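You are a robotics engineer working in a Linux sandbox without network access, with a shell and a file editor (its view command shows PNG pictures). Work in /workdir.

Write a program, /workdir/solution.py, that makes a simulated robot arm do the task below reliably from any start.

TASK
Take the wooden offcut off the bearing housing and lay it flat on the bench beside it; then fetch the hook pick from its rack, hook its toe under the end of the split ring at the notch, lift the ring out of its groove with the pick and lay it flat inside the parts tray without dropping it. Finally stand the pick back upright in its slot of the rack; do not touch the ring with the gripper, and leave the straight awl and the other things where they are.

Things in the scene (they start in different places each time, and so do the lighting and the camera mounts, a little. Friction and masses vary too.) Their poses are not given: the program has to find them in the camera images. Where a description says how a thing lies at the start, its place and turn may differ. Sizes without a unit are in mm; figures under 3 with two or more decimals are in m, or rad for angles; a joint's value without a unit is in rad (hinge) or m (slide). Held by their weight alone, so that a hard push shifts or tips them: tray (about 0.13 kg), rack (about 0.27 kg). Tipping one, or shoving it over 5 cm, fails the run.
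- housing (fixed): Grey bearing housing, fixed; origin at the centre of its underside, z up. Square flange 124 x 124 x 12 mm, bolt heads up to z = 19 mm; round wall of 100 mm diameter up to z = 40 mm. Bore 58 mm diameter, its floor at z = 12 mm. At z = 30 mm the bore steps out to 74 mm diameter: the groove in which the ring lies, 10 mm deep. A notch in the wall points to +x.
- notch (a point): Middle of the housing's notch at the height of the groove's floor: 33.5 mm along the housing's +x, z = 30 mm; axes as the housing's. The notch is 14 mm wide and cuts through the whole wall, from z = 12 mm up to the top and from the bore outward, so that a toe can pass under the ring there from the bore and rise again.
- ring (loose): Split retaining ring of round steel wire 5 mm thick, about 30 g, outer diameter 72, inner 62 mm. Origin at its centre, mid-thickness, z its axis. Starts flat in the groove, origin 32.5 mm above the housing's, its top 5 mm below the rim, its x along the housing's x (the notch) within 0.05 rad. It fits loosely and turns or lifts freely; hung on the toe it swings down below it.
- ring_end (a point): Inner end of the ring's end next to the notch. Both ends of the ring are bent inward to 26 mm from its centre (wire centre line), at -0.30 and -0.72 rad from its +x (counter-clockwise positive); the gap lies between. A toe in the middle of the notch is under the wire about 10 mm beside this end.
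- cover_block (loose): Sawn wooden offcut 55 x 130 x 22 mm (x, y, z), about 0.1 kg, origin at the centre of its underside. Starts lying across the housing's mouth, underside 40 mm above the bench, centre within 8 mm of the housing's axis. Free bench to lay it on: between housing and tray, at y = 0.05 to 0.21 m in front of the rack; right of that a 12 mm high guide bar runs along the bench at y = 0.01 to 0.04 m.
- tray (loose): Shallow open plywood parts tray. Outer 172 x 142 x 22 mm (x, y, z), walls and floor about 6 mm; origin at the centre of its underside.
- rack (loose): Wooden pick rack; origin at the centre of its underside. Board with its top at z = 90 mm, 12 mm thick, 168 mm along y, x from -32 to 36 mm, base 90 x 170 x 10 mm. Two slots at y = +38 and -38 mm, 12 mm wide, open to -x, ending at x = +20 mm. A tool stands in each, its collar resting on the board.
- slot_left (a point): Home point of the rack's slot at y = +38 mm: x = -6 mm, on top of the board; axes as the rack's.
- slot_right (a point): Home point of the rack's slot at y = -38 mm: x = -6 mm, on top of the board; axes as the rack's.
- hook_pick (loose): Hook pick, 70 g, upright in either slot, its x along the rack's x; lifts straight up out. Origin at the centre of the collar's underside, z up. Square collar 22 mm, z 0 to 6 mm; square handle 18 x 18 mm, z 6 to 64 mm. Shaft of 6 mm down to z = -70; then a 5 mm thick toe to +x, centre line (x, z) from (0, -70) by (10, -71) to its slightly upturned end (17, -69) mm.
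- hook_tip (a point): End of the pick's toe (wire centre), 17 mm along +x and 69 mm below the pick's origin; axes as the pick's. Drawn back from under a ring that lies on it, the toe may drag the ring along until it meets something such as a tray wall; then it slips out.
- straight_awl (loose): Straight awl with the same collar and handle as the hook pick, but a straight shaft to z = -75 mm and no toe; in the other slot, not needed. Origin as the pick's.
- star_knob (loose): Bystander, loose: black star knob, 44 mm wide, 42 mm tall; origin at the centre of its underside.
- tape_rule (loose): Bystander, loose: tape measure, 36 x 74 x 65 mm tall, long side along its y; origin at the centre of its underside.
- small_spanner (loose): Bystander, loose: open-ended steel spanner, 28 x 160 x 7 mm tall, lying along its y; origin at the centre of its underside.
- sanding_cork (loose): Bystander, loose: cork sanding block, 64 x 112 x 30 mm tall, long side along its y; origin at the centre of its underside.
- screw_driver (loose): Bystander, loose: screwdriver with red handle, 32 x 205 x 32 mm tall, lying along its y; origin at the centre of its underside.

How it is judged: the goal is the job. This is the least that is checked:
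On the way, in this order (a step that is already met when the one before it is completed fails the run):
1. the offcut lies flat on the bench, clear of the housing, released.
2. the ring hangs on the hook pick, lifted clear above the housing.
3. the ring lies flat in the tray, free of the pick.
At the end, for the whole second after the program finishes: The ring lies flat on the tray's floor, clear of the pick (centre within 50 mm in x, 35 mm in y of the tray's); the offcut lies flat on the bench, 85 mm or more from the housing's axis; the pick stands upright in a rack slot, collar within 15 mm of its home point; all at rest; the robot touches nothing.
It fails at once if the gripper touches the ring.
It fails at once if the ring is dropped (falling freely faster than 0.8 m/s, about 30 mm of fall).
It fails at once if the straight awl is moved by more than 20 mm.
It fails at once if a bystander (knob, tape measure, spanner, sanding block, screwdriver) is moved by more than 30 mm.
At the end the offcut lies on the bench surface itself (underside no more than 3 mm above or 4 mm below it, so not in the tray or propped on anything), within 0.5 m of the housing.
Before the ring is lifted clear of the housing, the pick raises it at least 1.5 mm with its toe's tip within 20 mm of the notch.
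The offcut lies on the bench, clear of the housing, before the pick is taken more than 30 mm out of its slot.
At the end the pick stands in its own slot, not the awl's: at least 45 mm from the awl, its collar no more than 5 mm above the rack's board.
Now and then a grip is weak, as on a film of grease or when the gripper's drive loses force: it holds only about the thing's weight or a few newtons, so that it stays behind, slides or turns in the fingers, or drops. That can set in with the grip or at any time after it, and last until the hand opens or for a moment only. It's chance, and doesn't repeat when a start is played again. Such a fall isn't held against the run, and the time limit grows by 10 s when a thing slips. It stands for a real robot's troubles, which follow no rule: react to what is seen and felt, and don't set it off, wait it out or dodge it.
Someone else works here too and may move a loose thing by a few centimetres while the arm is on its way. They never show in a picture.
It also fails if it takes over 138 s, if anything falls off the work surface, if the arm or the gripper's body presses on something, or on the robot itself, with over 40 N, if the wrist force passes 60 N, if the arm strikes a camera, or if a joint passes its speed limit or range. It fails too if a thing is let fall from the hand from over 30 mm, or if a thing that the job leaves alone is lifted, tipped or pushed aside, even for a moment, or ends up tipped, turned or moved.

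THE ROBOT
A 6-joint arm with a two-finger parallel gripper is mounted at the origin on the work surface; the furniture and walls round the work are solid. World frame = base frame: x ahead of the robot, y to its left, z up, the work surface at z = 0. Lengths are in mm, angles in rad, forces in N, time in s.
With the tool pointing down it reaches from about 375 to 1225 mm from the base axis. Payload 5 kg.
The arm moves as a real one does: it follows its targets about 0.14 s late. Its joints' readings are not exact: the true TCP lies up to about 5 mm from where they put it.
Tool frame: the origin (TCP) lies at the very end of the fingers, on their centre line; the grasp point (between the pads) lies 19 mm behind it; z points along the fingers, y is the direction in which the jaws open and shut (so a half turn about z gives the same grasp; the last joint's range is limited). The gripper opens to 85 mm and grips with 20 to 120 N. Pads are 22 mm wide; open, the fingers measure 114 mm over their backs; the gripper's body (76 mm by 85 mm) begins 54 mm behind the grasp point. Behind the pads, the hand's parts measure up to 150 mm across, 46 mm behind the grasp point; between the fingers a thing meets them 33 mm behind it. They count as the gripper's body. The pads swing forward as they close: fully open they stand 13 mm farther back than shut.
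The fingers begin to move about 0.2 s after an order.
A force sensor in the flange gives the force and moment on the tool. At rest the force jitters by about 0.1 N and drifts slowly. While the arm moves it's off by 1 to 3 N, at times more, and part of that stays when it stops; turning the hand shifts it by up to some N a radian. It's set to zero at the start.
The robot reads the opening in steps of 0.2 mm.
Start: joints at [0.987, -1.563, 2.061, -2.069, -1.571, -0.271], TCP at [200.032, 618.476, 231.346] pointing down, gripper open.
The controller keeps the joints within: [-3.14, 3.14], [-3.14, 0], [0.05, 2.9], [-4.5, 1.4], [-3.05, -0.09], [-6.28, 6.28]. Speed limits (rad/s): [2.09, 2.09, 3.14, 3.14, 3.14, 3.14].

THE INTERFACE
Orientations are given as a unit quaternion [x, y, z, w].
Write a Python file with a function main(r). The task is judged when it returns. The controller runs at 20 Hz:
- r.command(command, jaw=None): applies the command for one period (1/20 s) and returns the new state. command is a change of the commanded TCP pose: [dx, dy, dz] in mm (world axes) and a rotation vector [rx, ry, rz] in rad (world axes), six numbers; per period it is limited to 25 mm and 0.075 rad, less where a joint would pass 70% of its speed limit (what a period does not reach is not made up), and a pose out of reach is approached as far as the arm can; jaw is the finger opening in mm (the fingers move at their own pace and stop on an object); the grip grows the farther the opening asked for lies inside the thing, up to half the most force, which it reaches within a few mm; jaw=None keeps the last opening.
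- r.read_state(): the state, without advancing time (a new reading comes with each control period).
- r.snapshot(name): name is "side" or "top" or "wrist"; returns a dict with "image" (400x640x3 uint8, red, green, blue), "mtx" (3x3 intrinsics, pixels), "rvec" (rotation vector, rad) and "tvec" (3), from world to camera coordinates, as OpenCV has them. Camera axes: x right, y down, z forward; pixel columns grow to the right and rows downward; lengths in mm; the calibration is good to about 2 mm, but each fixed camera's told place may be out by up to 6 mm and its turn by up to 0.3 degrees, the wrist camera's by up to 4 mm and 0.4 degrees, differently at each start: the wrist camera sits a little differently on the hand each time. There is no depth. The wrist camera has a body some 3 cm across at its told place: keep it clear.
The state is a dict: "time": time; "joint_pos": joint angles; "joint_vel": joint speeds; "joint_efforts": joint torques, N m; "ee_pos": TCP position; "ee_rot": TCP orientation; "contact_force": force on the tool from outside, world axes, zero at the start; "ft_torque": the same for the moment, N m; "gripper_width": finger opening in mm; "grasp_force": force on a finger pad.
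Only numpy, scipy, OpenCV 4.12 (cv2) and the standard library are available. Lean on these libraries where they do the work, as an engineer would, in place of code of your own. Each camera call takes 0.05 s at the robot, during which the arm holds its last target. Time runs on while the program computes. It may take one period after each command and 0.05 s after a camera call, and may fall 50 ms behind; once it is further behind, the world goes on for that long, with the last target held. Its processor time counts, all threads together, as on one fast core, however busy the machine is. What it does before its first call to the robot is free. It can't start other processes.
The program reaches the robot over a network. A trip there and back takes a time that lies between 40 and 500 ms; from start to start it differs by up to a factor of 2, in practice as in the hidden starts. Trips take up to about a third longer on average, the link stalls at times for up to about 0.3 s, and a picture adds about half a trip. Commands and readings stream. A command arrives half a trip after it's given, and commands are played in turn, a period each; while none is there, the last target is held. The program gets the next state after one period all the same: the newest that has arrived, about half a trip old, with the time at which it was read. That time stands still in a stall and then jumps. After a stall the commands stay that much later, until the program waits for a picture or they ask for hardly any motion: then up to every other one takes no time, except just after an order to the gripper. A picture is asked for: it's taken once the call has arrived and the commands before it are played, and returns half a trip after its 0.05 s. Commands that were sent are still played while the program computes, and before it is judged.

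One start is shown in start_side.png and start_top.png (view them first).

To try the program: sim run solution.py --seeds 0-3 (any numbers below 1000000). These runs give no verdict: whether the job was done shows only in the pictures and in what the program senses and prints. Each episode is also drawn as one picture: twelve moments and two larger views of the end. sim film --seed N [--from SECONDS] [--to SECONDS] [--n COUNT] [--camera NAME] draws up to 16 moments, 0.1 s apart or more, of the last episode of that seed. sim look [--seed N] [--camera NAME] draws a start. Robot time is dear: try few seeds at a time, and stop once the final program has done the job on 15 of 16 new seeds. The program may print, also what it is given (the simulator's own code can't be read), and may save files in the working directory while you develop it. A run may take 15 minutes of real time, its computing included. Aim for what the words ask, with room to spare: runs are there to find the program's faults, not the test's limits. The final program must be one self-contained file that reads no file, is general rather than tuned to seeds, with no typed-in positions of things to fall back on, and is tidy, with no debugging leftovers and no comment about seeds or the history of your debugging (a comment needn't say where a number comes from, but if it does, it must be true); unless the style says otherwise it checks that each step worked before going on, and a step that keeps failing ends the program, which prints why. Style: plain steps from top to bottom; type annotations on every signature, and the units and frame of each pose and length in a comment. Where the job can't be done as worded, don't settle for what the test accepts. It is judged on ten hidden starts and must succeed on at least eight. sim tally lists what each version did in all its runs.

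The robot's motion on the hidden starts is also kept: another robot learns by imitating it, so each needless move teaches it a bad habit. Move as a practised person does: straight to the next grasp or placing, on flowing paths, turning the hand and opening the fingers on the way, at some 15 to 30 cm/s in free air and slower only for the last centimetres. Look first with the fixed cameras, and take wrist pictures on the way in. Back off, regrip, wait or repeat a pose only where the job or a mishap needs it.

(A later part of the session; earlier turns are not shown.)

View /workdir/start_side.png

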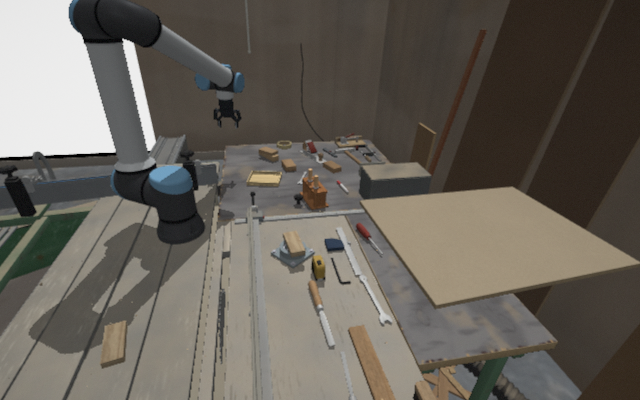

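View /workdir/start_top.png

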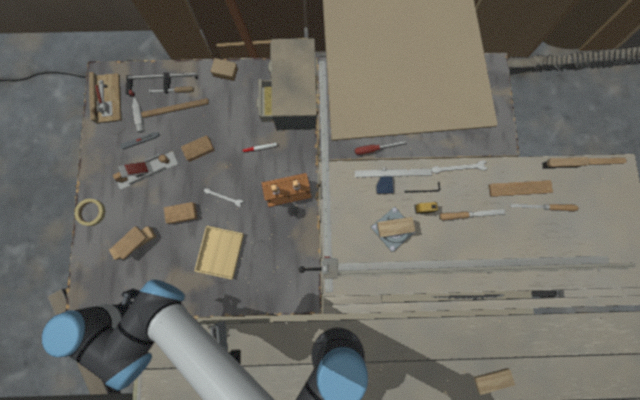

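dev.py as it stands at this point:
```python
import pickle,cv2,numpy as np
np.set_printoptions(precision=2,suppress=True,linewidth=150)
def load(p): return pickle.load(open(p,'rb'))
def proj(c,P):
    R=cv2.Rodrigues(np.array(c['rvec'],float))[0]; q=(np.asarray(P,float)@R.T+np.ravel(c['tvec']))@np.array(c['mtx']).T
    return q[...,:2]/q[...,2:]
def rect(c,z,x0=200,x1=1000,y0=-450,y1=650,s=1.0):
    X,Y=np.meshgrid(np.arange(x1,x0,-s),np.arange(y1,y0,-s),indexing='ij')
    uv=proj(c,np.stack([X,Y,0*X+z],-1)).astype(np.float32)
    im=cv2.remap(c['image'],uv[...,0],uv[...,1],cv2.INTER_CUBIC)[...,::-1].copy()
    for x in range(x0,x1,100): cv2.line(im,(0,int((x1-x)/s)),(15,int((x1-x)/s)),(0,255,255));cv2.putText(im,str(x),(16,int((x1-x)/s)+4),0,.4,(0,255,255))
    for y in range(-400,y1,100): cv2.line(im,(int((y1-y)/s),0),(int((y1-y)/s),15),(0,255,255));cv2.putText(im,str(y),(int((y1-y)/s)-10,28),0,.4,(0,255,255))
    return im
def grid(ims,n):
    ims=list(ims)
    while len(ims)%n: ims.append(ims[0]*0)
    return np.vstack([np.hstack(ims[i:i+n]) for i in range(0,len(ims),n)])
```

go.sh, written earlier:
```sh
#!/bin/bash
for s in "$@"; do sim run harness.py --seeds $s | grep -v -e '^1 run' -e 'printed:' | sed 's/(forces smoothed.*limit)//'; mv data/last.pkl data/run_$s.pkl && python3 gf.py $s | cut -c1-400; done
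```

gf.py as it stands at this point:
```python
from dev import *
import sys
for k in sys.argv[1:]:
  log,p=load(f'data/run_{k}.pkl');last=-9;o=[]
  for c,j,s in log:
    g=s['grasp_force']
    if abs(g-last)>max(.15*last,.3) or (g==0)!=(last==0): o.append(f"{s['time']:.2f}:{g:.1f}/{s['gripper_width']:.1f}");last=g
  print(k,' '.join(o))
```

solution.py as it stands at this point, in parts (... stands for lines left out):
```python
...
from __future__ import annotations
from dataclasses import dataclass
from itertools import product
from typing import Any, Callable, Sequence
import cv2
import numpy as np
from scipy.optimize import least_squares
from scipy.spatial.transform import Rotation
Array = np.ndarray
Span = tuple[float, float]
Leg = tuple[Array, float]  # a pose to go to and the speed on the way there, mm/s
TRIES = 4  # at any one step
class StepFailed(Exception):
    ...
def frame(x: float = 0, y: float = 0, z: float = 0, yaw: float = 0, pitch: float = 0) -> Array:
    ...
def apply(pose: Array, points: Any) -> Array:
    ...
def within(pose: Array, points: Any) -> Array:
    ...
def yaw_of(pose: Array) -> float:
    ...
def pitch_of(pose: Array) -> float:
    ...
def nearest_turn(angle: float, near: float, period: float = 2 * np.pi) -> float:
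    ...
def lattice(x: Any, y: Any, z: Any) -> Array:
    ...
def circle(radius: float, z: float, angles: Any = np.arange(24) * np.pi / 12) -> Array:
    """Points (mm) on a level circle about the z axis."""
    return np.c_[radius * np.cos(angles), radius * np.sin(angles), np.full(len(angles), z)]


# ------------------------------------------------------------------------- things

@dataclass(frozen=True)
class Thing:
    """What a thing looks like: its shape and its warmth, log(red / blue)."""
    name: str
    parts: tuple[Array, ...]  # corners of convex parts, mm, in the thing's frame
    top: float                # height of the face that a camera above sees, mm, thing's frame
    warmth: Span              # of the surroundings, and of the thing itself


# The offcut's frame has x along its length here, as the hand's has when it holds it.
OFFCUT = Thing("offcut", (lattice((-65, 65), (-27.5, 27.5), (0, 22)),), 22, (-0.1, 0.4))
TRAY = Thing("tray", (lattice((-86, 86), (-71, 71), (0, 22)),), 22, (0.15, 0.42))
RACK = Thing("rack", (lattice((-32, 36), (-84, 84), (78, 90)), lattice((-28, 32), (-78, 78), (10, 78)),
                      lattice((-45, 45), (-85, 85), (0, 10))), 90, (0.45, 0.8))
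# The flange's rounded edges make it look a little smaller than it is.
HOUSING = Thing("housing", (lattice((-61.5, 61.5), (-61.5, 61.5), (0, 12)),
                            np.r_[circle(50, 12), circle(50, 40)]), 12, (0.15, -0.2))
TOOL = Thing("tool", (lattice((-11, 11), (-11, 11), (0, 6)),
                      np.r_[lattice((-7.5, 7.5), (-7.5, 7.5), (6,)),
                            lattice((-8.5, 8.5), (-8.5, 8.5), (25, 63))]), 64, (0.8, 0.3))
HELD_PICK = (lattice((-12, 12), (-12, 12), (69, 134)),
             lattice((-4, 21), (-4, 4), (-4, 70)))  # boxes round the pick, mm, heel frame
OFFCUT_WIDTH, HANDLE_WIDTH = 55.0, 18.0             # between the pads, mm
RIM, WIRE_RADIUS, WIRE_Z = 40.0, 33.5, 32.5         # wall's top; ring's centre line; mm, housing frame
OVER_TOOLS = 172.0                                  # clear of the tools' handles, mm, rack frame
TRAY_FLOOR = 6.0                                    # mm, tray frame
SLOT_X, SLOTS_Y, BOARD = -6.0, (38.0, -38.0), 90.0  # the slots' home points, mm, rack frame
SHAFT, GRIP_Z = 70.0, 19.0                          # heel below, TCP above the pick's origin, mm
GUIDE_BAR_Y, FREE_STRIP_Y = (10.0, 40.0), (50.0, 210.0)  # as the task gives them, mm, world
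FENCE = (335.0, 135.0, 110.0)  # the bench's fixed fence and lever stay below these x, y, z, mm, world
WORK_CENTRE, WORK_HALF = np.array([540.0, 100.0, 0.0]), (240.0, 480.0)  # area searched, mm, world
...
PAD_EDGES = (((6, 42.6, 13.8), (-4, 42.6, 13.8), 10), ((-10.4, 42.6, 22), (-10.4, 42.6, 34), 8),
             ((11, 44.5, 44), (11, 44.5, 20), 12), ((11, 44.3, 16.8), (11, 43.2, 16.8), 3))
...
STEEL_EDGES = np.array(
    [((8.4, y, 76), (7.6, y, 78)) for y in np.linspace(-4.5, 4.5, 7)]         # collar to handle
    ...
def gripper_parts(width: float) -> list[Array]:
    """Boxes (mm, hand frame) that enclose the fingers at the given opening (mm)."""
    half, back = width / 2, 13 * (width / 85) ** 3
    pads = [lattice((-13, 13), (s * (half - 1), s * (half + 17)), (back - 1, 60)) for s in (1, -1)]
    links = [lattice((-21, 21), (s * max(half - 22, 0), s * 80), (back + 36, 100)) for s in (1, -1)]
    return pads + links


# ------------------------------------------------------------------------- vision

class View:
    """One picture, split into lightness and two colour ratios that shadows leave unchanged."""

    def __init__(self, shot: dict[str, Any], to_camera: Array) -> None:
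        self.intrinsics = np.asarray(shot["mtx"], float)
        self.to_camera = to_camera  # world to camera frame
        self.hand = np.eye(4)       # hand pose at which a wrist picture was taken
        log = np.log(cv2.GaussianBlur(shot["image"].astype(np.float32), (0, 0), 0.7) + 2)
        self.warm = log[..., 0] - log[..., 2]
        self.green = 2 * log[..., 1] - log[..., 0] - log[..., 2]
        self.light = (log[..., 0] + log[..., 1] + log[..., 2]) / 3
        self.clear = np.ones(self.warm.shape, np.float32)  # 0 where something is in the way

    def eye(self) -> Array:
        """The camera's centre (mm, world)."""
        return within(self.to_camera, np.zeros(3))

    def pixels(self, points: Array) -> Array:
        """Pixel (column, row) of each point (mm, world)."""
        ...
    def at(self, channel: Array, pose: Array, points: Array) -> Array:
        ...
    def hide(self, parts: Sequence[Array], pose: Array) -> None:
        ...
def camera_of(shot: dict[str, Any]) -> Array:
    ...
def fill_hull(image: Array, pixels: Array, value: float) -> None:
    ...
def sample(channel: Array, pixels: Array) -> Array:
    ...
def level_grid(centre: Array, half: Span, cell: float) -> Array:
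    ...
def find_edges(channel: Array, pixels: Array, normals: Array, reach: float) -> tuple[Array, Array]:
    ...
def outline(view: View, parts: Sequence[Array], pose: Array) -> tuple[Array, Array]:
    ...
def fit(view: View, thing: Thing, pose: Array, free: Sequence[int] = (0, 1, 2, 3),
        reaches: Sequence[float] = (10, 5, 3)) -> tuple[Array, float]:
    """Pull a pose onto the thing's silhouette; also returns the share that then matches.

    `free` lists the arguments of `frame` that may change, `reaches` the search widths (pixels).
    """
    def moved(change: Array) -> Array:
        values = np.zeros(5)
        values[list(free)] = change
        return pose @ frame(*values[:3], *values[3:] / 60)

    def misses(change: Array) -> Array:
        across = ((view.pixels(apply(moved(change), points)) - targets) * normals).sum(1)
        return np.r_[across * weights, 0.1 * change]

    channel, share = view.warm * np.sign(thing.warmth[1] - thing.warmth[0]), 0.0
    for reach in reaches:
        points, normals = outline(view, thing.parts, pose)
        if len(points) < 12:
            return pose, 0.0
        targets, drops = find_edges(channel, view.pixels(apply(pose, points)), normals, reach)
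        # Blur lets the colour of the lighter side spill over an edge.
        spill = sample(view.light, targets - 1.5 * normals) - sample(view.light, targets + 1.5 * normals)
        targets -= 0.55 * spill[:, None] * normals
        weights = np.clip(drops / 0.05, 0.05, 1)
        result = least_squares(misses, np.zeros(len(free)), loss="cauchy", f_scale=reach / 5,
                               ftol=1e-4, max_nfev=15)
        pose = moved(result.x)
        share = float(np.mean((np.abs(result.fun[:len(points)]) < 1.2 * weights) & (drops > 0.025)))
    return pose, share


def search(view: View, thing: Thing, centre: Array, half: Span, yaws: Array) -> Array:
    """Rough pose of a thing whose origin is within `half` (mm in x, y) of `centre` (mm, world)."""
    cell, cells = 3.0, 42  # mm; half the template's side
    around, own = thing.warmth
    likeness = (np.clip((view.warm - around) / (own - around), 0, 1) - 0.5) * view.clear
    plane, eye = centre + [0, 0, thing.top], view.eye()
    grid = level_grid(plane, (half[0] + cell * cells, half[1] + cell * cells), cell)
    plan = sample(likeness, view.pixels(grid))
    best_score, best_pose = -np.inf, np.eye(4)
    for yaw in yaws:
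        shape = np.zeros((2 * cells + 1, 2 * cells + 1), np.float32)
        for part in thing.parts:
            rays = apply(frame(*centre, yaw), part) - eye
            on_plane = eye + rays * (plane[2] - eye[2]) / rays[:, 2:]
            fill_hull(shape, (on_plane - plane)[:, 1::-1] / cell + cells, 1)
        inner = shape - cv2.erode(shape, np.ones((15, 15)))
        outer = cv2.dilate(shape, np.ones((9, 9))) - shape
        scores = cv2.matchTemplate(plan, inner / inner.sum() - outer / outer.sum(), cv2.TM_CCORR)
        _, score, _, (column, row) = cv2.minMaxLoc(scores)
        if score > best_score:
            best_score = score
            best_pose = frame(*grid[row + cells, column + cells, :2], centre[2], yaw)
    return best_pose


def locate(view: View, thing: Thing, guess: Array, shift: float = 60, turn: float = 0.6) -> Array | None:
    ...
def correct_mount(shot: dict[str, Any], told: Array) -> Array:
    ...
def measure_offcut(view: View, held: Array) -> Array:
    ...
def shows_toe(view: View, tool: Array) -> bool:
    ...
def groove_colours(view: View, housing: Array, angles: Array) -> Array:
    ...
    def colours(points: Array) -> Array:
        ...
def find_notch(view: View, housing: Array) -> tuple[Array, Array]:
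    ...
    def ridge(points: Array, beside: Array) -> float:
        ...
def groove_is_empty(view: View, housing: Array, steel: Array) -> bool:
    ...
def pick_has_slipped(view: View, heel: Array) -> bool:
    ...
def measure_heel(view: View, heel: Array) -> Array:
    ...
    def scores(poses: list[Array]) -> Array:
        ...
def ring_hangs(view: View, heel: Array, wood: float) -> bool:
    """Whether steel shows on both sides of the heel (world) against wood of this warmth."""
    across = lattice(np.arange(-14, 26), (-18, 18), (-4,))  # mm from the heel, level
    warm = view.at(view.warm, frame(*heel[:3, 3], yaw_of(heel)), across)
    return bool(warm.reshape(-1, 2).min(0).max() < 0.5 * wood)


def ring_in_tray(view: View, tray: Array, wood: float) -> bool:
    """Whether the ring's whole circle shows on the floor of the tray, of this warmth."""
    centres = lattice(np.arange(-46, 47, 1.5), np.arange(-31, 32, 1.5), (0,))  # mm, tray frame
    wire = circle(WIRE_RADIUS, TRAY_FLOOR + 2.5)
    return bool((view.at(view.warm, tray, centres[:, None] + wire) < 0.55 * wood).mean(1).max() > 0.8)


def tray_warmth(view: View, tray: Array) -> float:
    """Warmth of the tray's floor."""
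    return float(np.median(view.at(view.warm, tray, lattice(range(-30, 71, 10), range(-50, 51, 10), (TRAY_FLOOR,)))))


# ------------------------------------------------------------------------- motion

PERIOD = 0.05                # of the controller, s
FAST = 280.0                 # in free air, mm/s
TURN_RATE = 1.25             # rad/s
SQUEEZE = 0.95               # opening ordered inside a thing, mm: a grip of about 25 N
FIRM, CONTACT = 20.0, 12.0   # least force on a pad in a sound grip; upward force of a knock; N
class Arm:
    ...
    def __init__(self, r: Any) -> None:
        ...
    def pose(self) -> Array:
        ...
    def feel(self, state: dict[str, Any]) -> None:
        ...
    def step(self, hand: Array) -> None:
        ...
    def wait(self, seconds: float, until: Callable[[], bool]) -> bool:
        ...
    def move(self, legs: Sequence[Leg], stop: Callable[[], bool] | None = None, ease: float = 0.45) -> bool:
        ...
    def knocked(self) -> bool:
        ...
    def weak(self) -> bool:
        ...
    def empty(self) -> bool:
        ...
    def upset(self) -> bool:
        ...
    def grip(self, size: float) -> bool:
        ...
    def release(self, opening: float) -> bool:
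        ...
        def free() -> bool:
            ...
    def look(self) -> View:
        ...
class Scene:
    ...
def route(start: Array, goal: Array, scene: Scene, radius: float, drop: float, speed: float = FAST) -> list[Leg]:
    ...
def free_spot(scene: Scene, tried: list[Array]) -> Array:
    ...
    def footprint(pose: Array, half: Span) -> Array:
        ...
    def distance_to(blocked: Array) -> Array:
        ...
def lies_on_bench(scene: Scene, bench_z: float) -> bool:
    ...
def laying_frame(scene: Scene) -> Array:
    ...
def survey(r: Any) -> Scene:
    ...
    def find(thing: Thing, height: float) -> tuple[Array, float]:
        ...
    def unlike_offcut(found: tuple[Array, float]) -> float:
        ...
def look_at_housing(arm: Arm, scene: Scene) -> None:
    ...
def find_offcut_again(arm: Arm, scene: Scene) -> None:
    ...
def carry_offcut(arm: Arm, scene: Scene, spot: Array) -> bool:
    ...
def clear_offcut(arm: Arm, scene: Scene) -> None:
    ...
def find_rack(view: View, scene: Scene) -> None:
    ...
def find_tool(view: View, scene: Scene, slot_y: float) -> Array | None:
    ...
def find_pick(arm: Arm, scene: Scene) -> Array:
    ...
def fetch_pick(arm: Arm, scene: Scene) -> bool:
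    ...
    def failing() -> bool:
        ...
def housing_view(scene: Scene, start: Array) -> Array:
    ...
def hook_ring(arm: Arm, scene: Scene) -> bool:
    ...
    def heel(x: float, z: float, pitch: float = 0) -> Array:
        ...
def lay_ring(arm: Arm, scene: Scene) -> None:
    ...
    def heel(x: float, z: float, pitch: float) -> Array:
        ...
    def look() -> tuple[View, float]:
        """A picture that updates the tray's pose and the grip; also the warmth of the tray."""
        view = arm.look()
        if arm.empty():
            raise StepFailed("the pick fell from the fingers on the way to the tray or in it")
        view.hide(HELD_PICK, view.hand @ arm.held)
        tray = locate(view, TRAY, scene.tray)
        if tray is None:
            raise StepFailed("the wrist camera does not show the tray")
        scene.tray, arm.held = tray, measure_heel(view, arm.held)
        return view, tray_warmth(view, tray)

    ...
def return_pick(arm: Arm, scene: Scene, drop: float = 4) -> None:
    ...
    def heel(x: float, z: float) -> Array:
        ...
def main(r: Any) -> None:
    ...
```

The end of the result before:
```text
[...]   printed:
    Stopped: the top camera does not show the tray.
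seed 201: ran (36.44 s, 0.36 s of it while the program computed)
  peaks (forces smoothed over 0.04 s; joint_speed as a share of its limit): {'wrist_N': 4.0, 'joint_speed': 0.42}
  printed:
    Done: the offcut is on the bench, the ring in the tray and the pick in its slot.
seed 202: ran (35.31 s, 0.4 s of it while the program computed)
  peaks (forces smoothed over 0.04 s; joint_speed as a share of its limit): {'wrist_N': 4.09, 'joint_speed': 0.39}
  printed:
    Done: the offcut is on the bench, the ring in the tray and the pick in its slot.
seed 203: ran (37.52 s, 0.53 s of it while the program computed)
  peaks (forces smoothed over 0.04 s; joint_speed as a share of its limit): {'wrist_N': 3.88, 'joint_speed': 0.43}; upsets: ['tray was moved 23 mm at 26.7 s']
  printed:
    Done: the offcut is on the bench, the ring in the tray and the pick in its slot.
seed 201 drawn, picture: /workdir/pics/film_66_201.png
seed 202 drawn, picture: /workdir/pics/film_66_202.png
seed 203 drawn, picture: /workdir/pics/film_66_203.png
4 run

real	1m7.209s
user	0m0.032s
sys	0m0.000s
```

```bash
cd /workdir && sim look --seed 200 --camera top; ls; ls data | head -20; ls data | wc -l
```

```text
picture: /workdir/pics/look_193.png
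cal.py
data
dev.py
draft.py
exp.py
explore.py
gf.py
go.sh
grab.py
harness.py
looks
m.png
m0.png
m1.png
p1.py
p2.py
p3.py
pics
show.py
solution.py
start_side.png
start_top.png
t1.py
t2.py
t3.py
t4.py
t5.py
t6.py
t7.py
tl.py
vis.py
which.txt
ex0.pkl
run_0.pkl
run_1.pkl
run_10.pkl
run_11.pkl
run_12.pkl
run_13.pkl
run_14.pkl
run_15.pkl
run_16.pkl
run_17.pkl
run_18.pkl
run_19.pkl
run_2.pkl
run_20.pkl
run_21.pkl
run_22.pkl
run_23.pkl
run_24.pkl
run_25.pkl
57
```

View /workdir/pics/look_193.png

```bash
cd /workdir && cat t7.py; cat grab.py; ls looks | head -5; ls looks | wc -l; cat harness.py; cat go.sh
```

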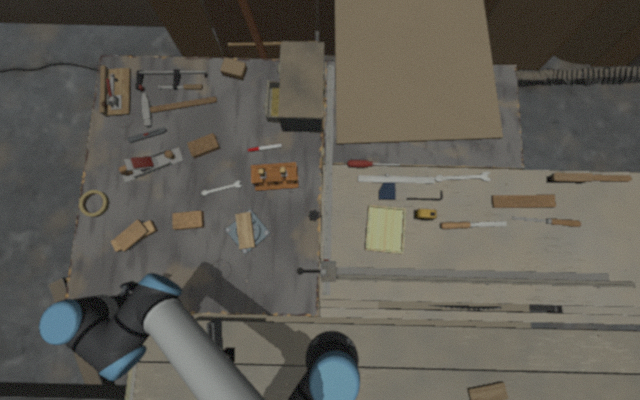

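```text
from dev import *
from solution import *
def draw(im,v,th,pose,col):
    p,n=outline(v,th.parts,pose)
    for u in v.pixels(apply(pose,p)): im[int(round(u[1])),int(round(u[0]))]=col
ims=[];c=load('data/start_0.pkl')['top']
for k in range(24,140):
    d=dict(c,image=cv2.imread(f'looks/top_{k}.png')[...,::-1].copy());im=d['image'][...,::-1].copy()
    try:
        sc=survey(type('r',(),{'snapshot':lambda s,n:d})());v=sc.top
        v.clear[:]=1;v.hide(OFFCUT.parts,sc.offcut);sc.housing,sh=fit(v,HOUSING,search(v,HOUSING,sc.housing[:3,3],(12,12),np.arange(0,1.57,.1)),(0,1,3),(3,));v.clear[:]=1
        if sh<.7 or abs(yaw_of(sc.rack))>.6 or abs(yaw_of(sc.tray))>.4: print(k,'note',sh,yaw_of(sc.rack),yaw_of(sc.tray))
        for th,p in ((RACK,sc.rack),(TRAY,sc.tray),(OFFCUT,sc.offcut)): draw(im,v,th,p,(0,0,255))
        if abs(yaw_of(laying_frame(sc))-yaw_of(sc.tray))>.01: print(k,'lay turn',yaw_of(laying_frame(sc))-yaw_of(sc.tray))
        sp=free_spot(sc,[]);draw(im,v,OFFCUT,sp,(0,255,0))
        if free_spot.room<22 or sp[0,3]>575: print(k,free_spot.room,sp[:2,3],sc.housing[:2,3])
    except StepFailed as e: print(k,e)
    im=im[145:285,175:445].copy();cv2.putText(im,str(k),(2,12),0,.4,(0,255,255));ims.append(im)
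cv2.imwrite('m0.png',grid(ims[:63],7));cv2.imwrite('m1.png',grid(ims[63:],7))
import pickle, time, os, numpy as np
def main(r):
    out={}
    s=r.read_state()
    for n in ("top","wrist"):
        out[n]=r.snapshot(n)
    out["state"]=r.read_state()
    k=0
    while os.path.exists(f"data/start_{k}.pkl"): k+=1
    pickle.dump(out,open(f"data/start_{k}.pkl","wb"))
    print(k,out["state"]["time"])
side_0.png
side_1.png
side_10.png
side_11.png
side_12.png
180
import pickle, os, sys, types, traceback, numpy as np
src=open('/workdir/solution.py').read()
mod=types.ModuleType('sol'); sys.modules['sol']=mod; exec(compile(src,'sol','exec'),mod.__dict__)
fault=open('/workdir/fault.txt').read() if os.path.exists('/workdir/fault.txt') else ''
class R:
    def __init__(s,r): s.r=r; s.log=[]; s.pics=[]; s.calls=[]; s.f={}
    def command(s,c,jaw=None):
        if fault:
            env=dict(s=s,jaw=jaw,st=s.r.read_state(),np=np); exec(fault,env); jaw=env['jaw']
        st=s.r.command(c,jaw); s.log.append((np.array(c),jaw,st)); return st
    def read_state(s): return s.r.read_state()
    def snapshot(s,n):
        c=s.r.snapshot(n); s.pics.append(dict(c,name=n,state=s.r.read_state(),k=len(s.log))); return c
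def ps(p): return np.r_[p[:3,3],np.degrees(mod.yaw_of(p)),np.degrees(mod.pitch_of(p))].round(1).tolist()
def main(r):
    w=R(r)
    def wrap(n,show):
        f=getattr(mod,n)
        def g(*a,**k):
            w.calls.append(n); o=f(*a,**k); t=show(o,a)
            if t is not None: print(f"[{r.read_state()['time']:.1f}] {n}",t)
            return o
        setattr(mod,n,g)
    wrap('free_spot',lambda o,a:ps(o)); wrap('find_notch',lambda o,a:(ps(o[0]),o[1].astype(float).round(3).tolist()))
    wrap('measure_heel',lambda o,a:None if o is a[1] else ps(o)); wrap('find_offcut_again',lambda o,a:ps(a[1].offcut))
    wrap('measure_offcut',lambda o,a:None if o is a[1] else ps(o))
    for n in ('clear_offcut','fetch_pick','hook_ring','lay_ring','return_pick'): wrap(n,lambda o,a:None)
    if os.path.exists('/workdir/patch.txt'): exec(open('/workdir/patch.txt').read(),dict(mod=mod,np=np))
    try: mod.main(w)
    except Exception: print(traceback.format_exc()[-700:])
    finally: pickle.dump((w.log,w.pics),open('/workdir/data/last.pkl','wb'))
#!/bin/bash
for s in "$@"; do sim run harness.py --seeds $s | grep -v -e '^1 run' -e 'printed:' | sed 's/(forces smoothed.*limit)//'; mv data/last.pkl data/run_$s.pkl && python3 gf.py $s | cut -c1-400; done
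```

```bash
cd /workdir && ./go.sh 200; cat > t8.py <<'E'
from dev import *
from solution import *
import pickle
log,pics=pickle.load(open('data/run_200.pkl','rb'))
d=pics[0]; top=View(d,camera_of(d))
for th in (RACK,TRAY):
    rough=search(top,th,WORK_CENTRE,WORK_HALF,np.arange(-8,8)*np.pi/16)
    pose,share=fit(top,th,rough,(0,1,3),(4,3)); print(th.name,rough[:3,3],yaw_of(rough),pose[:3,3],yaw_of(pose),share); top.hide(th.parts,pose)
print(top.warm[215:245:5,355:420:4].round(2)); print(top.green[215:245:5,355:420:4].round(2))
a=np.hstack([d['image'][150:290,180:460,::-1]]+[cv2.cvtColor(np.clip(128+c*300,0,255).astype(np.uint8),cv2.COLOR_GRAY2BGR)[150:290,180:460] for c in (top.warm,top.green)])
cv2.imwrite('m0.png',cv2.resize(a,None,fx=2,fy=2,interpolation=0))
E
python3 t8.py
```

View /workdir/m0.png

```text
seed 200: ran (1.94 s, 0.18 s of it while the program computed)
  peaks : {'wrist_N': 0.03, 'joint_speed': 0.0}
    Stopped: the top camera does not show the tray.
200 
rack [654. 223.   0.] 0.19634954084936207 [655.86 224.43   0.  ] 0.10178253647560996 1.0
tray [720. 508.   0.] 0.3926990816987242 [721.09 509.98   0.  ] 0.416164210411207 0.3404255319148936
[[0.15 0.15 0.15 0.19 0.22 0.26 0.21 0.25 0.29 0.27 0.24 0.24 0.19 0.15 0.14 0.36 0.82]
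 [0.15 0.15 0.14 0.21 0.24 0.26 0.21 0.25 0.28 0.27 0.23 0.24 0.26 0.15 0.15 0.15 0.17]
 [0.16 0.15 0.15 0.24 0.24 0.25 0.22 0.26 0.27 0.28 0.23 0.23 0.26 0.16 0.16 0.16 0.16]
 [0.15 0.15 0.15 0.22 0.26 0.25 0.23 0.28 0.26 0.28 0.23 0.23 0.23 0.17 0.16 0.17 0.17]
 [0.16 0.16 0.16 0.25 0.28 0.26 0.23 0.28 0.27 0.28 0.23 0.22 0.21 0.17 0.16 0.16 0.16]
 [0.16 0.16 0.15 0.26 0.28 0.24 0.24 0.29 0.24 0.27 0.23 0.21 0.24 0.17 0.17 0.17 0.17]]
[[0.06 0.08 0.07 0.15 0.24 0.27 0.23 0.27 0.26 0.27 0.25 0.27 0.2  0.07 0.07 0.17 0.48]
 [0.08 0.07 0.07 0.15 0.25 0.27 0.24 0.26 0.26 0.26 0.24 0.25 0.17 0.08 0.08 0.07 0.07]
 [0.07 0.06 0.07 0.18 0.26 0.27 0.24 0.26 0.27 0.26 0.25 0.25 0.18 0.07 0.07 0.07 0.07]
 [0.06 0.07 0.06 0.21 0.26 0.25 0.25 0.27 0.27 0.25 0.26 0.25 0.21 0.08 0.07 0.09 0.06]
 [0.06 0.06 0.06 0.23 0.24 0.27 0.25 0.25 0.27 0.27 0.25 0.24 0.18 0.08 0.07 0.07 0.06]
 [0.05 0.07 0.07 0.22 0.24 0.28 0.27 0.26 0.26 0.27 0.25 0.23 0.16 0.06 0.07 0.07 0.07]]
```

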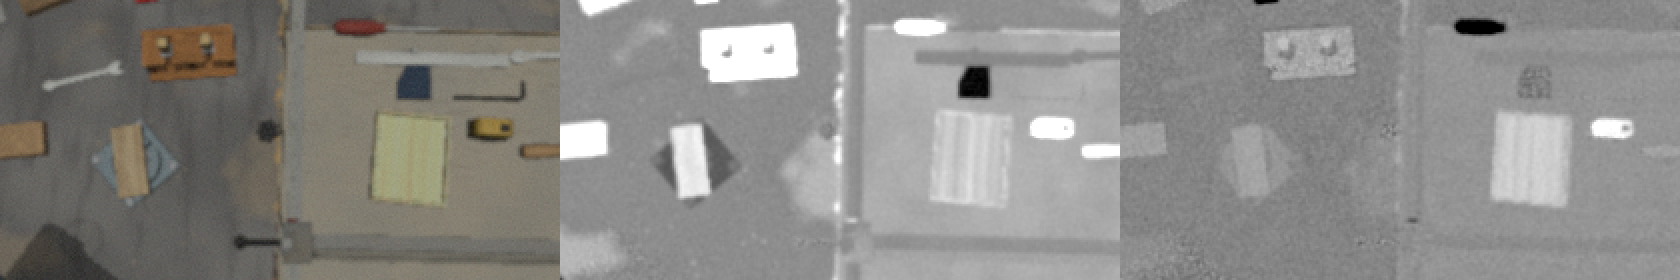

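```bash
cd /workdir && cat > t9.py <<'E'
from dev import *
from solution import *
import matplotlib; 
E
cat > t9.py <<'E'
from dev import *
from solution import *
import glob
c=load('data/start_0.pkl')['top'];rows=[]
for k in range(0,140):
    try: d=dict(c,image=cv2.imread(f'looks/top_{k}.png')[...,::-1].copy())
    except Exception: continue
    sc=survey(type('r',(),{'snapshot':lambda s,n:d})());v=sc.top
    def col(p,pts): return [float(np.median(v.at(ch,p,pts))) for ch in (v.warm,v.green,v.light)]
    r=col(sc.tray,lattice(range(-60,61,10),range(-50,51,10),(6,)))+col(sc.tray,np.r_[lattice((-100,100),range(-50,51,10),(0,)),lattice(range(-50,51,10),(-88,88),(0,))])
    r+=col(sc.offcut,lattice(range(-50,51,10),(-15,0,15),(22,)))+col(sc.rack,lattice((-20,0,25),(-70,0,70),(90,)))+col(sc.offcut,lattice((-15,0,15),(-48,-42,42,48),(0,)))
    r+=list(sc.tray[:2,3])
    rows.append(r)
a=np.array(rows);print(len(a));np.save('cols.npy',a)
np.set_printoptions(linewidth=200,suppress=True,precision=2)
for n,i in zip(('tray','bench','offcut','rack','housing'),range(0,15,3)):
    print(n);print(np.percentile(a[:,i:i+3],(0,3,10,50,90,97,100),axis=0).T)
d=a[:,:3]-a[:,3:6];print(np.percentile(d,(0,3,10,50,90,97,100),axis=0).T);print(d[np.argsort(d[:,0])[:12]]);print(d[np.argsort(d[:,1])[:12]])
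print(a[:,-2:].min(0),a[:,-2:].max(0))
E
python3 t9.py
```

```text
140
tray
[[0.24 0.28 0.33 0.4  0.44 0.45 0.47]
 [0.09 0.11 0.13 0.18 0.25 0.29 0.33]
 [4.61 4.85 4.91 5.01 5.1  5.14 5.17]]
bench
[[-0.05 -0.02  0.02  0.06  0.15  0.19  0.19]
 [-0.01 -0.    0.    0.03  0.07  0.08  0.09]
 [ 4.31  4.49  4.54  4.69  4.95  4.99  5.03]]
offcut
[[0.27 0.3  0.31 0.34 0.37 0.39 0.4 ]
 [0.09 0.09 0.1  0.11 0.12 0.13 0.13]
 [4.57 4.74 4.77 4.87 4.93 4.95 4.96]]
rack
[[ 0.63  0.66  0.68  0.75  0.8   0.83  0.85]
 [-0.03  0.02  0.04  0.09  0.12  0.15  0.17]
 [ 4.07  4.36  4.42  4.56  4.67  4.72  4.77]]
housing
[[-0.17 -0.15 -0.13 -0.09 -0.05 -0.04 -0.  ]
 [-0.01 -0.01  0.01  0.05  0.09  0.1   0.14]
 [ 4.42  4.51  4.63  4.77  4.89  4.94  4.97]]
[[ 0.14  0.19  0.22  0.31  0.39  0.41  0.42]
 [ 0.03  0.06  0.08  0.15  0.23  0.27  0.29]
 [-0.06  0.03  0.06  0.32  0.47  0.49  0.66]]
[[ 0.14  0.17  0.12]
 [ 0.16  0.26  0.11]
 [ 0.18  0.18  0.04]
 [ 0.19  0.12  0.14]
 [ 0.19  0.23  0.15]
 [ 0.2   0.13  0.09]
 [ 0.21  0.15  0.06]
 [ 0.21  0.2   0.16]
 [ 0.21  0.16  0.16]
 [ 0.21  0.18  0.22]
 [ 0.22  0.06 -0.  ]
 [ 0.22  0.16  0.12]]
[[ 0.26  0.03  0.08]
 [ 0.28  0.04  0.12]
 [ 0.27  0.04  0.03]
 [ 0.29  0.04  0.05]
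 [ 0.26  0.05  0.15]
 [ 0.26  0.06  0.11]
 [ 0.22  0.06 -0.  ]
 [ 0.29  0.06  0.21]
 [ 0.24  0.07  0.04]
 [ 0.3   0.07  0.2 ]
 [ 0.27  0.07  0.11]
 [ 0.27  0.08  0.08]]
[ 343.2  -257.17] [609.37 495.23]
```

```bash
cd /workdir && cp solution.py sol_v1.py && python3 - <<'E'
s=open('solution.py').read()
def rep(a,b,n=1):
    global s
    assert s.count(a)==n,(a,s.count(a))
    s=s.replace(a,b)
rep('''    """What a thing looks like: its shape and its warmth, log(red / blue)."""''','''    """What a thing looks like: its shape and its tint."""''')
rep('''    warmth: Span              # of the surroundings, and of the thing itself
''','''    tints: Span               # of the surroundings, and of the thing itself
    yellowish: bool = False   # its tint is yellowness, not warmth (see View)
''')
rep("22, (0.15, 0.42))","22, (0.22, 0.55), yellowish=True)")
rep('''    """One picture, split into lightness and two colour ratios that shadows leave unchanged."""''','''    """One picture, split into lightness and log colour ratios that shadows leave unchanged."""''')
rep('''        self.light = (log''','''        self.yellow = self.warm + self.green
        self.light = (log''')
rep('''    def eye(self)''','''    def tint(self, thing: Thing) -> Array:
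        """The colour ratio in which the thing stands out."""
        return self.yellow if thing.yellowish else self.warm

    def eye(self)''')
rep("view.warm * np.sign(thing.warmth[1] - thing.warmth[0])","view.tint(thing) * np.sign(thing.tints[1] - thing.tints[0])")
rep("around, own = thing.warmth","around, own = thing.tints")
rep("np.clip((view.warm - around)","np.clip((view.tint(thing) - around)")
rep('''against wood of this warmth."""''','''against wood of this yellowness."""''')
rep('''    warm = view.at(view.warm, frame(*heel[:3, 3], yaw_of(heel)), across)
    return bool(warm.reshape''','''    yellow = view.at(view.yellow, frame(*heel[:3, 3], yaw_of(heel)), across)
    return bool(yellow.reshape''')
rep("floor of the tray, of this warmth","floor of the tray, of this yellowness")
rep("view.at(view.warm, tray, centres","view.at(view.yellow, tray, centres")
rep('''def tray_warmth(view: View, tray: Array) -> float:
    """Warmth of the tray's floor."""
    return float(np.median(view.at(view.warm, tray, lattice(range(-30, 71, 10), range(-50, 51, 10), (TRAY_FLOOR,)))))
''','''def tray_yellowness(view: View, tray: Array) -> float:
    """Yellowness of the tray's floor."""
    floor = lattice(range(-30, 71, 10), range(-50, 51, 10), (TRAY_FLOOR,))  # mm, tray frame
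    return float(np.median(view.at(view.yellow, tray, floor)))
''')
rep("also the warmth of the tray","also the tray's yellowness")
rep("tray_warmth(view","tray_yellowness(view")
open('solution.py','w').write(s)
E
python3 t8.py | head -2; ls looks | tail -3; (for k in $(seq 300 419); do p=$(sim look --seed $k --camera top | sed 's/picture: //'); cp $p looks/top_$k.png; done) ; ls looks | wc -l; cat dev.py
```

```text
rack [654. 223.   0.] 0.19634954084936207 [655.86 224.43   0.  ] 0.10178253647560996 1.0
tray [ 465. -200.    0.] 0.0 [ 466.15 -201.22    0.  ] -0.0755240908715732 1.0
top_97.png
top_98.png
top_99.png
300
import pickle,cv2,numpy as np
np.set_printoptions(precision=2,suppress=True,linewidth=150)
def load(p): return pickle.load(open(p,'rb'))
def proj(c,P):
    R=cv2.Rodrigues(np.array(c['rvec'],float))[0]; q=(np.asarray(P,float)@R.T+np.ravel(c['tvec']))@np.array(c['mtx']).T
    return q[...,:2]/q[...,2:]
def rect(c,z,x0=200,x1=1000,y0=-450,y1=650,s=1.0):
    X,Y=np.meshgrid(np.arange(x1,x0,-s),np.arange(y1,y0,-s),indexing='ij')
    uv=proj(c,np.stack([X,Y,0*X+z],-1)).astype(np.float32)
    im=cv2.remap(c['image'],uv[...,0],uv[...,1],cv2.INTER_CUBIC)[...,::-1].copy()
    for x in range(x0,x1,100): cv2.line(im,(0,int((x1-x)/s)),(15,int((x1-x)/s)),(0,255,255));cv2.putText(im,str(x),(16,int((x1-x)/s)+4),0,.4,(0,255,255))
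    for y in range(-400,y1,100): cv2.line(im,(int((y1-y)/s),0),(int((y1-y)/s),15),(0,255,255));cv2.putText(im,str(y),(int((y1-y)/s)-10,28),0,.4,(0,255,255))
    return im
def grid(ims,n):
    ims=list(ims)
    while len(ims)%n: ims.append(ims[0]*0)
    return np.vstack([np.hstack(ims[i:i+n]) for i in range(0,len(ims),n)])
```

```bash
cd /workdir && cat > t10.py <<'E'
from dev import *
import solution as N, sol_v1 as O, glob
c=load('data/start_0.pkl')['top'];rows=[];ims=[]
for k in list(range(140))+list(range(300,420)):
    d=dict(c,image=cv2.imread(f'looks/top_{k}.png')[...,::-1].copy());res=[]
    for M in (O,N):
        try:
            sc=M.survey(type('r',(),{'snapshot':lambda s,n:d})());res.append(sc)
        except M.StepFailed as e: print(k,M.__name__,e);res.append(None)
    sc=res[1]
    if sc is None: continue
    if res[0] and np.abs(res[0].tray-sc.tray).max()>2.5: print(k,'diff',res[0].tray[:2,3],sc.tray[:2,3])
    v=sc.top;v.clear[:]=1
    sh=[N.fit(v,th,p,(0,1,3),(3,))[1] for th,p in ((N.RACK,sc.rack),(N.TRAY,sc.tray),(N.OFFCUT,sc.offcut))]
    v.hide(N.OFFCUT.parts,sc.offcut);sc.housing,s2=N.fit(v,N.HOUSING,N.search(v,N.HOUSING,sc.housing[:3,3],(12,12),np.arange(0,1.57,.1)),(0,1,3),(3,));v.clear[:]=1
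    con=np.median(v.at(v.warm,sc.housing,N.circle(95,0)))-np.median(v.at(v.warm,sc.offcut,N.lattice((-15,0,15),(-48,-42,42,48),(0,))))
    rows.append(sh+[s2,con,k])
    try: sp=N.free_spot(sc,[])
    except N.StepFailed as e: print(k,e);continue
    if k>=300:
        im=d['image'][...,::-1].copy()
        for th,p,col in ((N.RACK,sc.rack,(0,0,255)),(N.TRAY,sc.tray,(0,0,255)),(N.OFFCUT,sc.offcut,(0,0,255)),(N.OFFCUT,sp,(0,255,0))):
            for u in v.pixels(N.apply(p,N.outline(v,th.parts,p)[0])): im[int(round(u[1])),int(round(u[0]))]=col
        im=im[145:285,175:445].copy();cv2.putText(im,str(k),(2,12),0,.4,(0,255,255));ims.append(im)
a=np.array(rows);print(np.percentile(a[:,:5],(0,1,5,50),axis=0));print(a[np.argsort(a[:,4])[:6]]);print(a[np.argsort(a[:,3])[:6]])
cv2.imwrite('m0.png',grid(ims[:60],6));cv2.imwrite('m1.png',grid(ims[60:],6))
E
python3 t10.py
cat > t11.py <<'E'
from dev import *
import solution as N, sol_v1 as O, sys
class Rp:
    def __init__(s,k): s.log,s.pics=load(f'data/run_{k}.pkl'); s.i=0; s.p=0; s.st=s.log[0][2]
    def read_state(s): return s.st
    def command(s,c,jaw=None):
        lim=s.pics[s.p]['k'] if s.p<len(s.pics) else len(s.log)
        s.st=s.log[min(s.i,lim-1)][2]; s.i+=1; return s.st
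    def snapshot(s,n):
        p=s.pics[s.p]; s.p+=1; s.i=p['k']; s.st=p['state']; return p
for M in (O,N):
    def mk(M):
        loc,rh,rt=M.locate,M.ring_hangs,M.ring_in_tray
        ch=(lambda v:v.warm) if M is O else (lambda v:v.yellow)
        def l(v,th,g,*a,**k):
            o=loc(v,th,g,*a,**k)
            if th.name=='tray': print(' tray',None if o is None else (o[:3,3].round(1),round(M.fit(v,th,o,reaches=(3,))[1],2)),end='')
            return o
        def h(v,heel,w):
            x=v.at(ch(v),M.frame(*heel[:3,3],M.yaw_of(heel)),M.lattice(np.arange(-14,26),(-18,18),(-4,))).reshape(-1,2).min(0).max()
            print(f' hang {x/w:.2f} w={w:.2f}',end=''); return rh(v,heel,w)
        def t(v,tray,w):
            cs=M.lattice(np.arange(-46,47,1.5),np.arange(-31,32,1.5),(0,));x=v.at(ch(v),tray,cs[:,None]+M.circle(33.5,8.5))
            print(f' in {(x<.55*w).mean(1).max():.2f} {np.percentile(x,80,axis=1).min()/w:.2f}',end=''); return rt(v,tray,w)
        M.locate,M.ring_hangs,M.ring_in_tray=l,h,t
    mk(M)
for k in sys.argv[1:]:
    for M in (O,N):
        print(k,M.__name__[:5],end='')
        try: M.main(Rp(k))
        except Exception as e: print(' ERR',repr(e))
E
python3 t11.py 14 19 20 21 22 23 24 25 26 27 28 | cut -c1-250
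```

```text
414 sol_v1 the top camera does not show the tray
[[0.81 0.71 0.86 0.83 0.08]
 [0.85 0.89 0.93 0.92 0.09]
 [0.93 0.96 1.   0.96 0.1 ]
 [1.   1.   1.   1.   0.19]]
[[  1.     1.     1.     1.     0.08 388.  ]
 [  1.     1.     1.     1.     0.08 415.  ]
 [  0.97   1.     1.     0.96   0.09 311.  ]
 [  1.     0.98   1.     1.     0.09 340.  ]
 [  1.     1.     1.     1.     0.09  86.  ]
 [  1.     1.     1.     1.     0.1  398.  ]]
[[  0.9    0.88   1.     0.83   0.1  318.  ]
 [  1.     1.     1.     0.91   0.14 364.  ]
 [  1.     0.9    1.     0.92   0.11 351.  ]
 [  0.93   1.     1.     0.92   0.24 366.  ]
 [  0.98   1.     1.     0.92   0.11 378.  ]
 [  0.95   0.92   1.     0.95   0.13 113.  ]]
14 sol_v tray (array([400.9, 219.4,   2.1]), 1.0) hang 0.19 w=0.45 tray (array([401.4, 219.6,   0.9]), 1.0) in 0.96 0.04Done: the offcut is on the bench, the ring in the tray and the pick in its slot.
14 solut tray (array([400.9, 219.4,   2. ]), 1.0) hang 0.12 w=0.60 tray (array([401.3, 219.6,   0.8]), 1.0) in 0.96 -0.02Done: the offcut is on the bench, the ring in the tray and the pick in its slot.
19 sol_v tray (array([353.8, 290.7,   2. ]), 0.99) hang -0.02 w=0.46 tray (array([354.2, 290.4,   1.3]), 0.98) in 0.96 0.12Done: the offcut is on the bench, the ring in the tray and the pick in its slot.
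19 solut tray (array([353.8, 290.7,   1.9]), 0.99) hang 0.02 w=0.68 tray (array([354.2, 290.4,   1.2]), 0.99) in 0.96 0.14Done: the offcut is on the bench, the ring in the tray and the pick in its slot.
20 sol_v tray (array([533.2, 444.3,   0.8]), 1.0) hang -0.01 w=0.47 tray (array([533. , 444.2,   0.4]), 1.0) in 0.96 -0.04Done: the offcut is on the bench, the ring in the tray and the pick in its slot.
20 solut tray (array([533.2, 444.4,   0.8]), 1.0) hang -0.04 w=0.66 tray (array([533. , 444.2,   0.3]), 1.0) in 0.96 -0.07Done: the offcut is on the bench, the ring in the tray and the pick in its slot.
21 sol_v tray (array([ 463.2, -169. ,    1.8]), 1.0) hang -0.11 w=0.41 tray (array([ 464.1, -168.7,    0.7]), 1.0) in 0.96 -0.09Done: the offcut is on the bench, the ring in the tray and the pick in its slot.
21 solut tray (array([ 463.2, -169. ,    1.5]), 1.0) hang -0.09 w=0.65 tray (array([ 464.1, -168.7,    0.6]), 1.0) in 0.96 -0.09Done: the offcut is on the bench, the ring in the tray and the pick in its slot.
22 sol_v tray (array([386.8, 269.3,   2.1]), 1.0) hang -0.14 w=0.33 tray (array([387.2, 269.3,   0.7]), 1.0) in 0.96 -0.06Done: the offcut is on the bench, the ring in the tray and the pick in its slot.
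22 solut tray (array([386.8, 269.3,   1.7]), 1.0) hang -0.07 w=0.65 tray (array([387.1, 269.3,   0.6]), 1.0) in 0.96 -0.03Done: the offcut is on the bench, the ring in the tray and the pick in its slot.
23 sol_v tray (array([ 483.1, -100.6,    1.1]), 1.0) hang 0.01 w=0.54 tray (array([ 484.4, -100. ,    0.6]), 1.0) in 0.96 0.03Done: the offcut is on the bench, the ring in the tray and the pick in its slot.
23 solut tray (array([ 483.1, -100.6,    1. ]), 1.0) hang -0.06 w=0.76 tray (array([ 484.3, -100. ,    0.6]), 1.0) in 0.96 -0.05Done: the offcut is on the bench, the ring in the tray and the pick in its slot.
24 sol_v tray (array([341.7, 372.7,   2. ]), 1.0) hang -0.11 w=0.35 tray (array([342.1, 371.8,   0.9]), 1.0) in 1.00 -0.02Done: the offcut is on the bench, the ring in the tray and the pick in its slot.
24 solut tray (array([341.9, 372.6,   1. ]), 1.0) hang -0.10 w=0.67 tray (array([342. , 371.8,   0.4]), 1.0) in 1.00 -0.04Done: the offcut is on the bench, the ring in the tray and the pick in its slot.
25 sol_v tray (array([ 460.5, -219.8,    1. ]), 1.0) hang -0.01 w=0.46 tray (array([ 461.9, -219.6,    0.6]), 1.0) in 0.96 -0.02Done: the offcut is on the bench, the ring in the tray and the pick in its slot.
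25 solut tray (array([ 460.5, -219.8,    0.8]), 1.0) hang -0.11 w=0.59 tray (array([ 461.9, -219.6,    0.5]), 1.0) in 0.96 -0.10Done: the offcut is on the bench, the ring in the tray and the pick in its slot.
26 sol_v tray (array([ 483.8, -209.2,    0.8]), 0.99) hang -0.19 w=0.45 tray (array([ 484.9, -208.7,    0.9]), 1.0) in 0.96 -0.18Done: the offcut is on the bench, the ring in the tray and the pick in its slot.
26 solut tray (array([ 483.9, -209.2,    0.6]), 0.99) hang -0.17 w=0.54 tray (array([ 484.9, -208.7,    0.8]), 1.0) in 0.96 -0.15Done: the offcut is on the bench, the ring in the tray and the pick in its slot.
27 sol_v tray (array([338.5, 456. ,   1. ]), 1.0) hang -0.16 w=0.45 tray (array([338.5, 455.4,   0.8]), 1.0) in 0.96 -0.15Done: the offcut is on the bench, the ring in the tray and the pick in its slot.
27 solut tray (array([338.5, 456. ,   0.9]), 1.0) hang -0.11 w=0.57 tray (array([338.5, 455.4,   0.6]), 1.0) in 0.96 -0.10Done: the offcut is on the bench, the ring in the tray and the pick in its slot.
28 sol_vStopped: the wrist camera does not show the rack.
28 solutStopped: the wrist camera does not show the rack.
```

View /workdir/m1.png

```bash
cd /workdir && ./go.sh 200 388
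```

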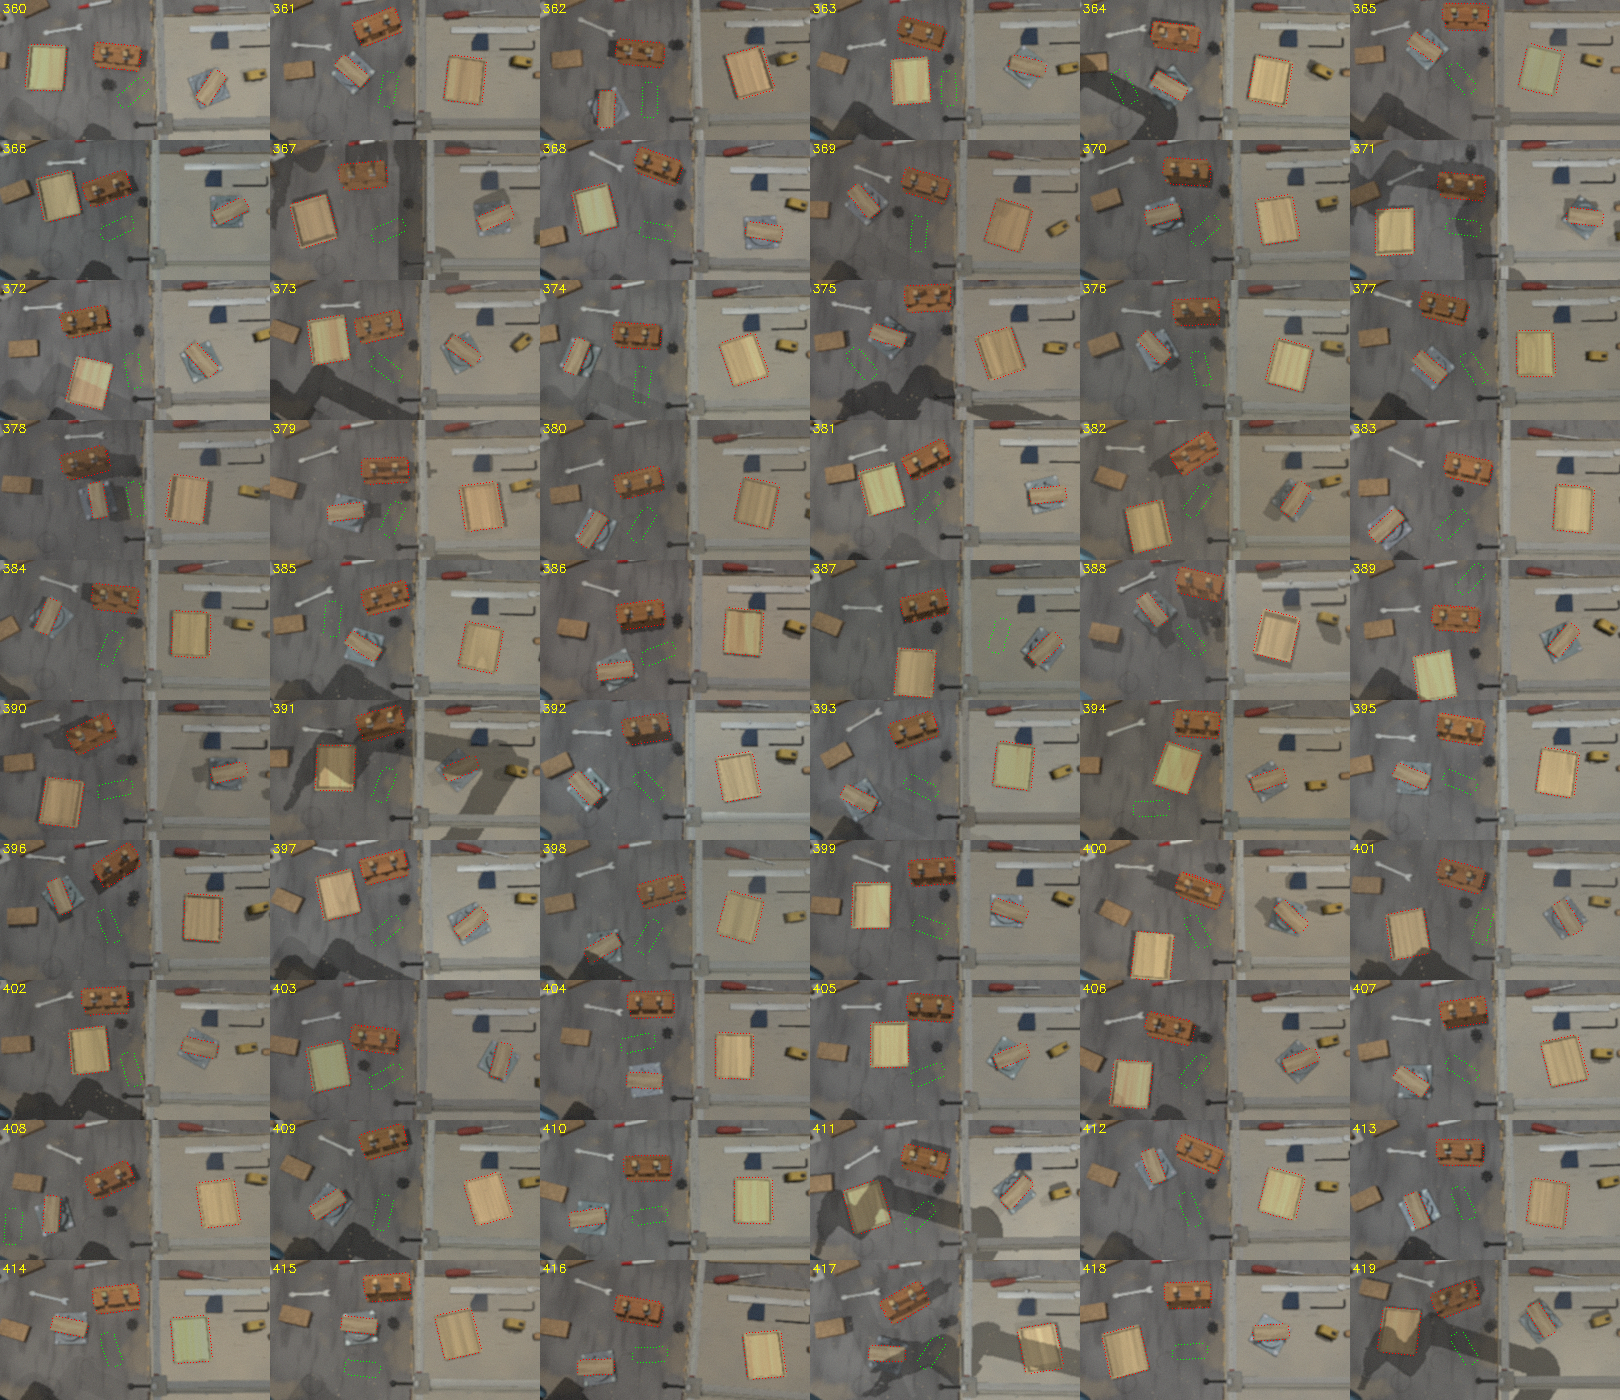

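```text
seed 200: ran (34.33 s, 0.47 s of it while the program computed)
  peaks : {'wrist_N': 4.33, 'joint_speed': 0.44}
    [3.3] free_spot [440.0, 160.0, 0.0, 10.7, 0.0]
    [15.3] find_notch ([450.9, 330.8, 1.1, -47.6, -0.0], [0.118, -0.066])
    Done: the offcut is on the bench, the ring in the tray and the pick in its slot.
seed 200 drawn, picture: /workdir/pics/film_68_200.png
200 0.99:0.0/85.4 4.89:24.2/54.6 8.06:3.8/55.0 8.12:0.0/62.8 12.90:0.3/18.3 12.96:28.8/17.6 31.57:0.3/18.3 31.62:0.0/24.7
seed 388: ran (39.01 s, 0.54 s of it while the program computed)
  peaks : {'wrist_N': 4.08, 'joint_speed': 0.42}
    [3.6] free_spot [464.0, 192.0, 0.0, 38.2, 0.0]
    The grip on the pick failed; taking it anew.
    [21.1] find_notch ([572.3, 328.8, 1.4, -43.7, -0.0], [-0.002, -0.042])
    Done: the offcut is on the bench, the ring in the tray and the pick in its slot.
seed 388 drawn, picture: /workdir/pics/film_69_388.png
388 0.98:0.0/85.4 5.12:0.0/55.5 5.17:24.0/54.6 8.34:3.7/55.0 8.40:0.0/62.8 13.18:0.2/18.3 13.22:28.8/17.6 13.47:17.8/17.8 13.53:7.2/17.8 13.63:6.1/17.8 13.93:5.0/17.8 13.97:4.2/17.8 14.02:3.3/17.8 14.07:4.4/17.8 14.12:5.8/17.6 14.18:0.0/17.2 18.90:28.7/17.6 36.22:0.3/18.3 36.27:0.0/26.0
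```

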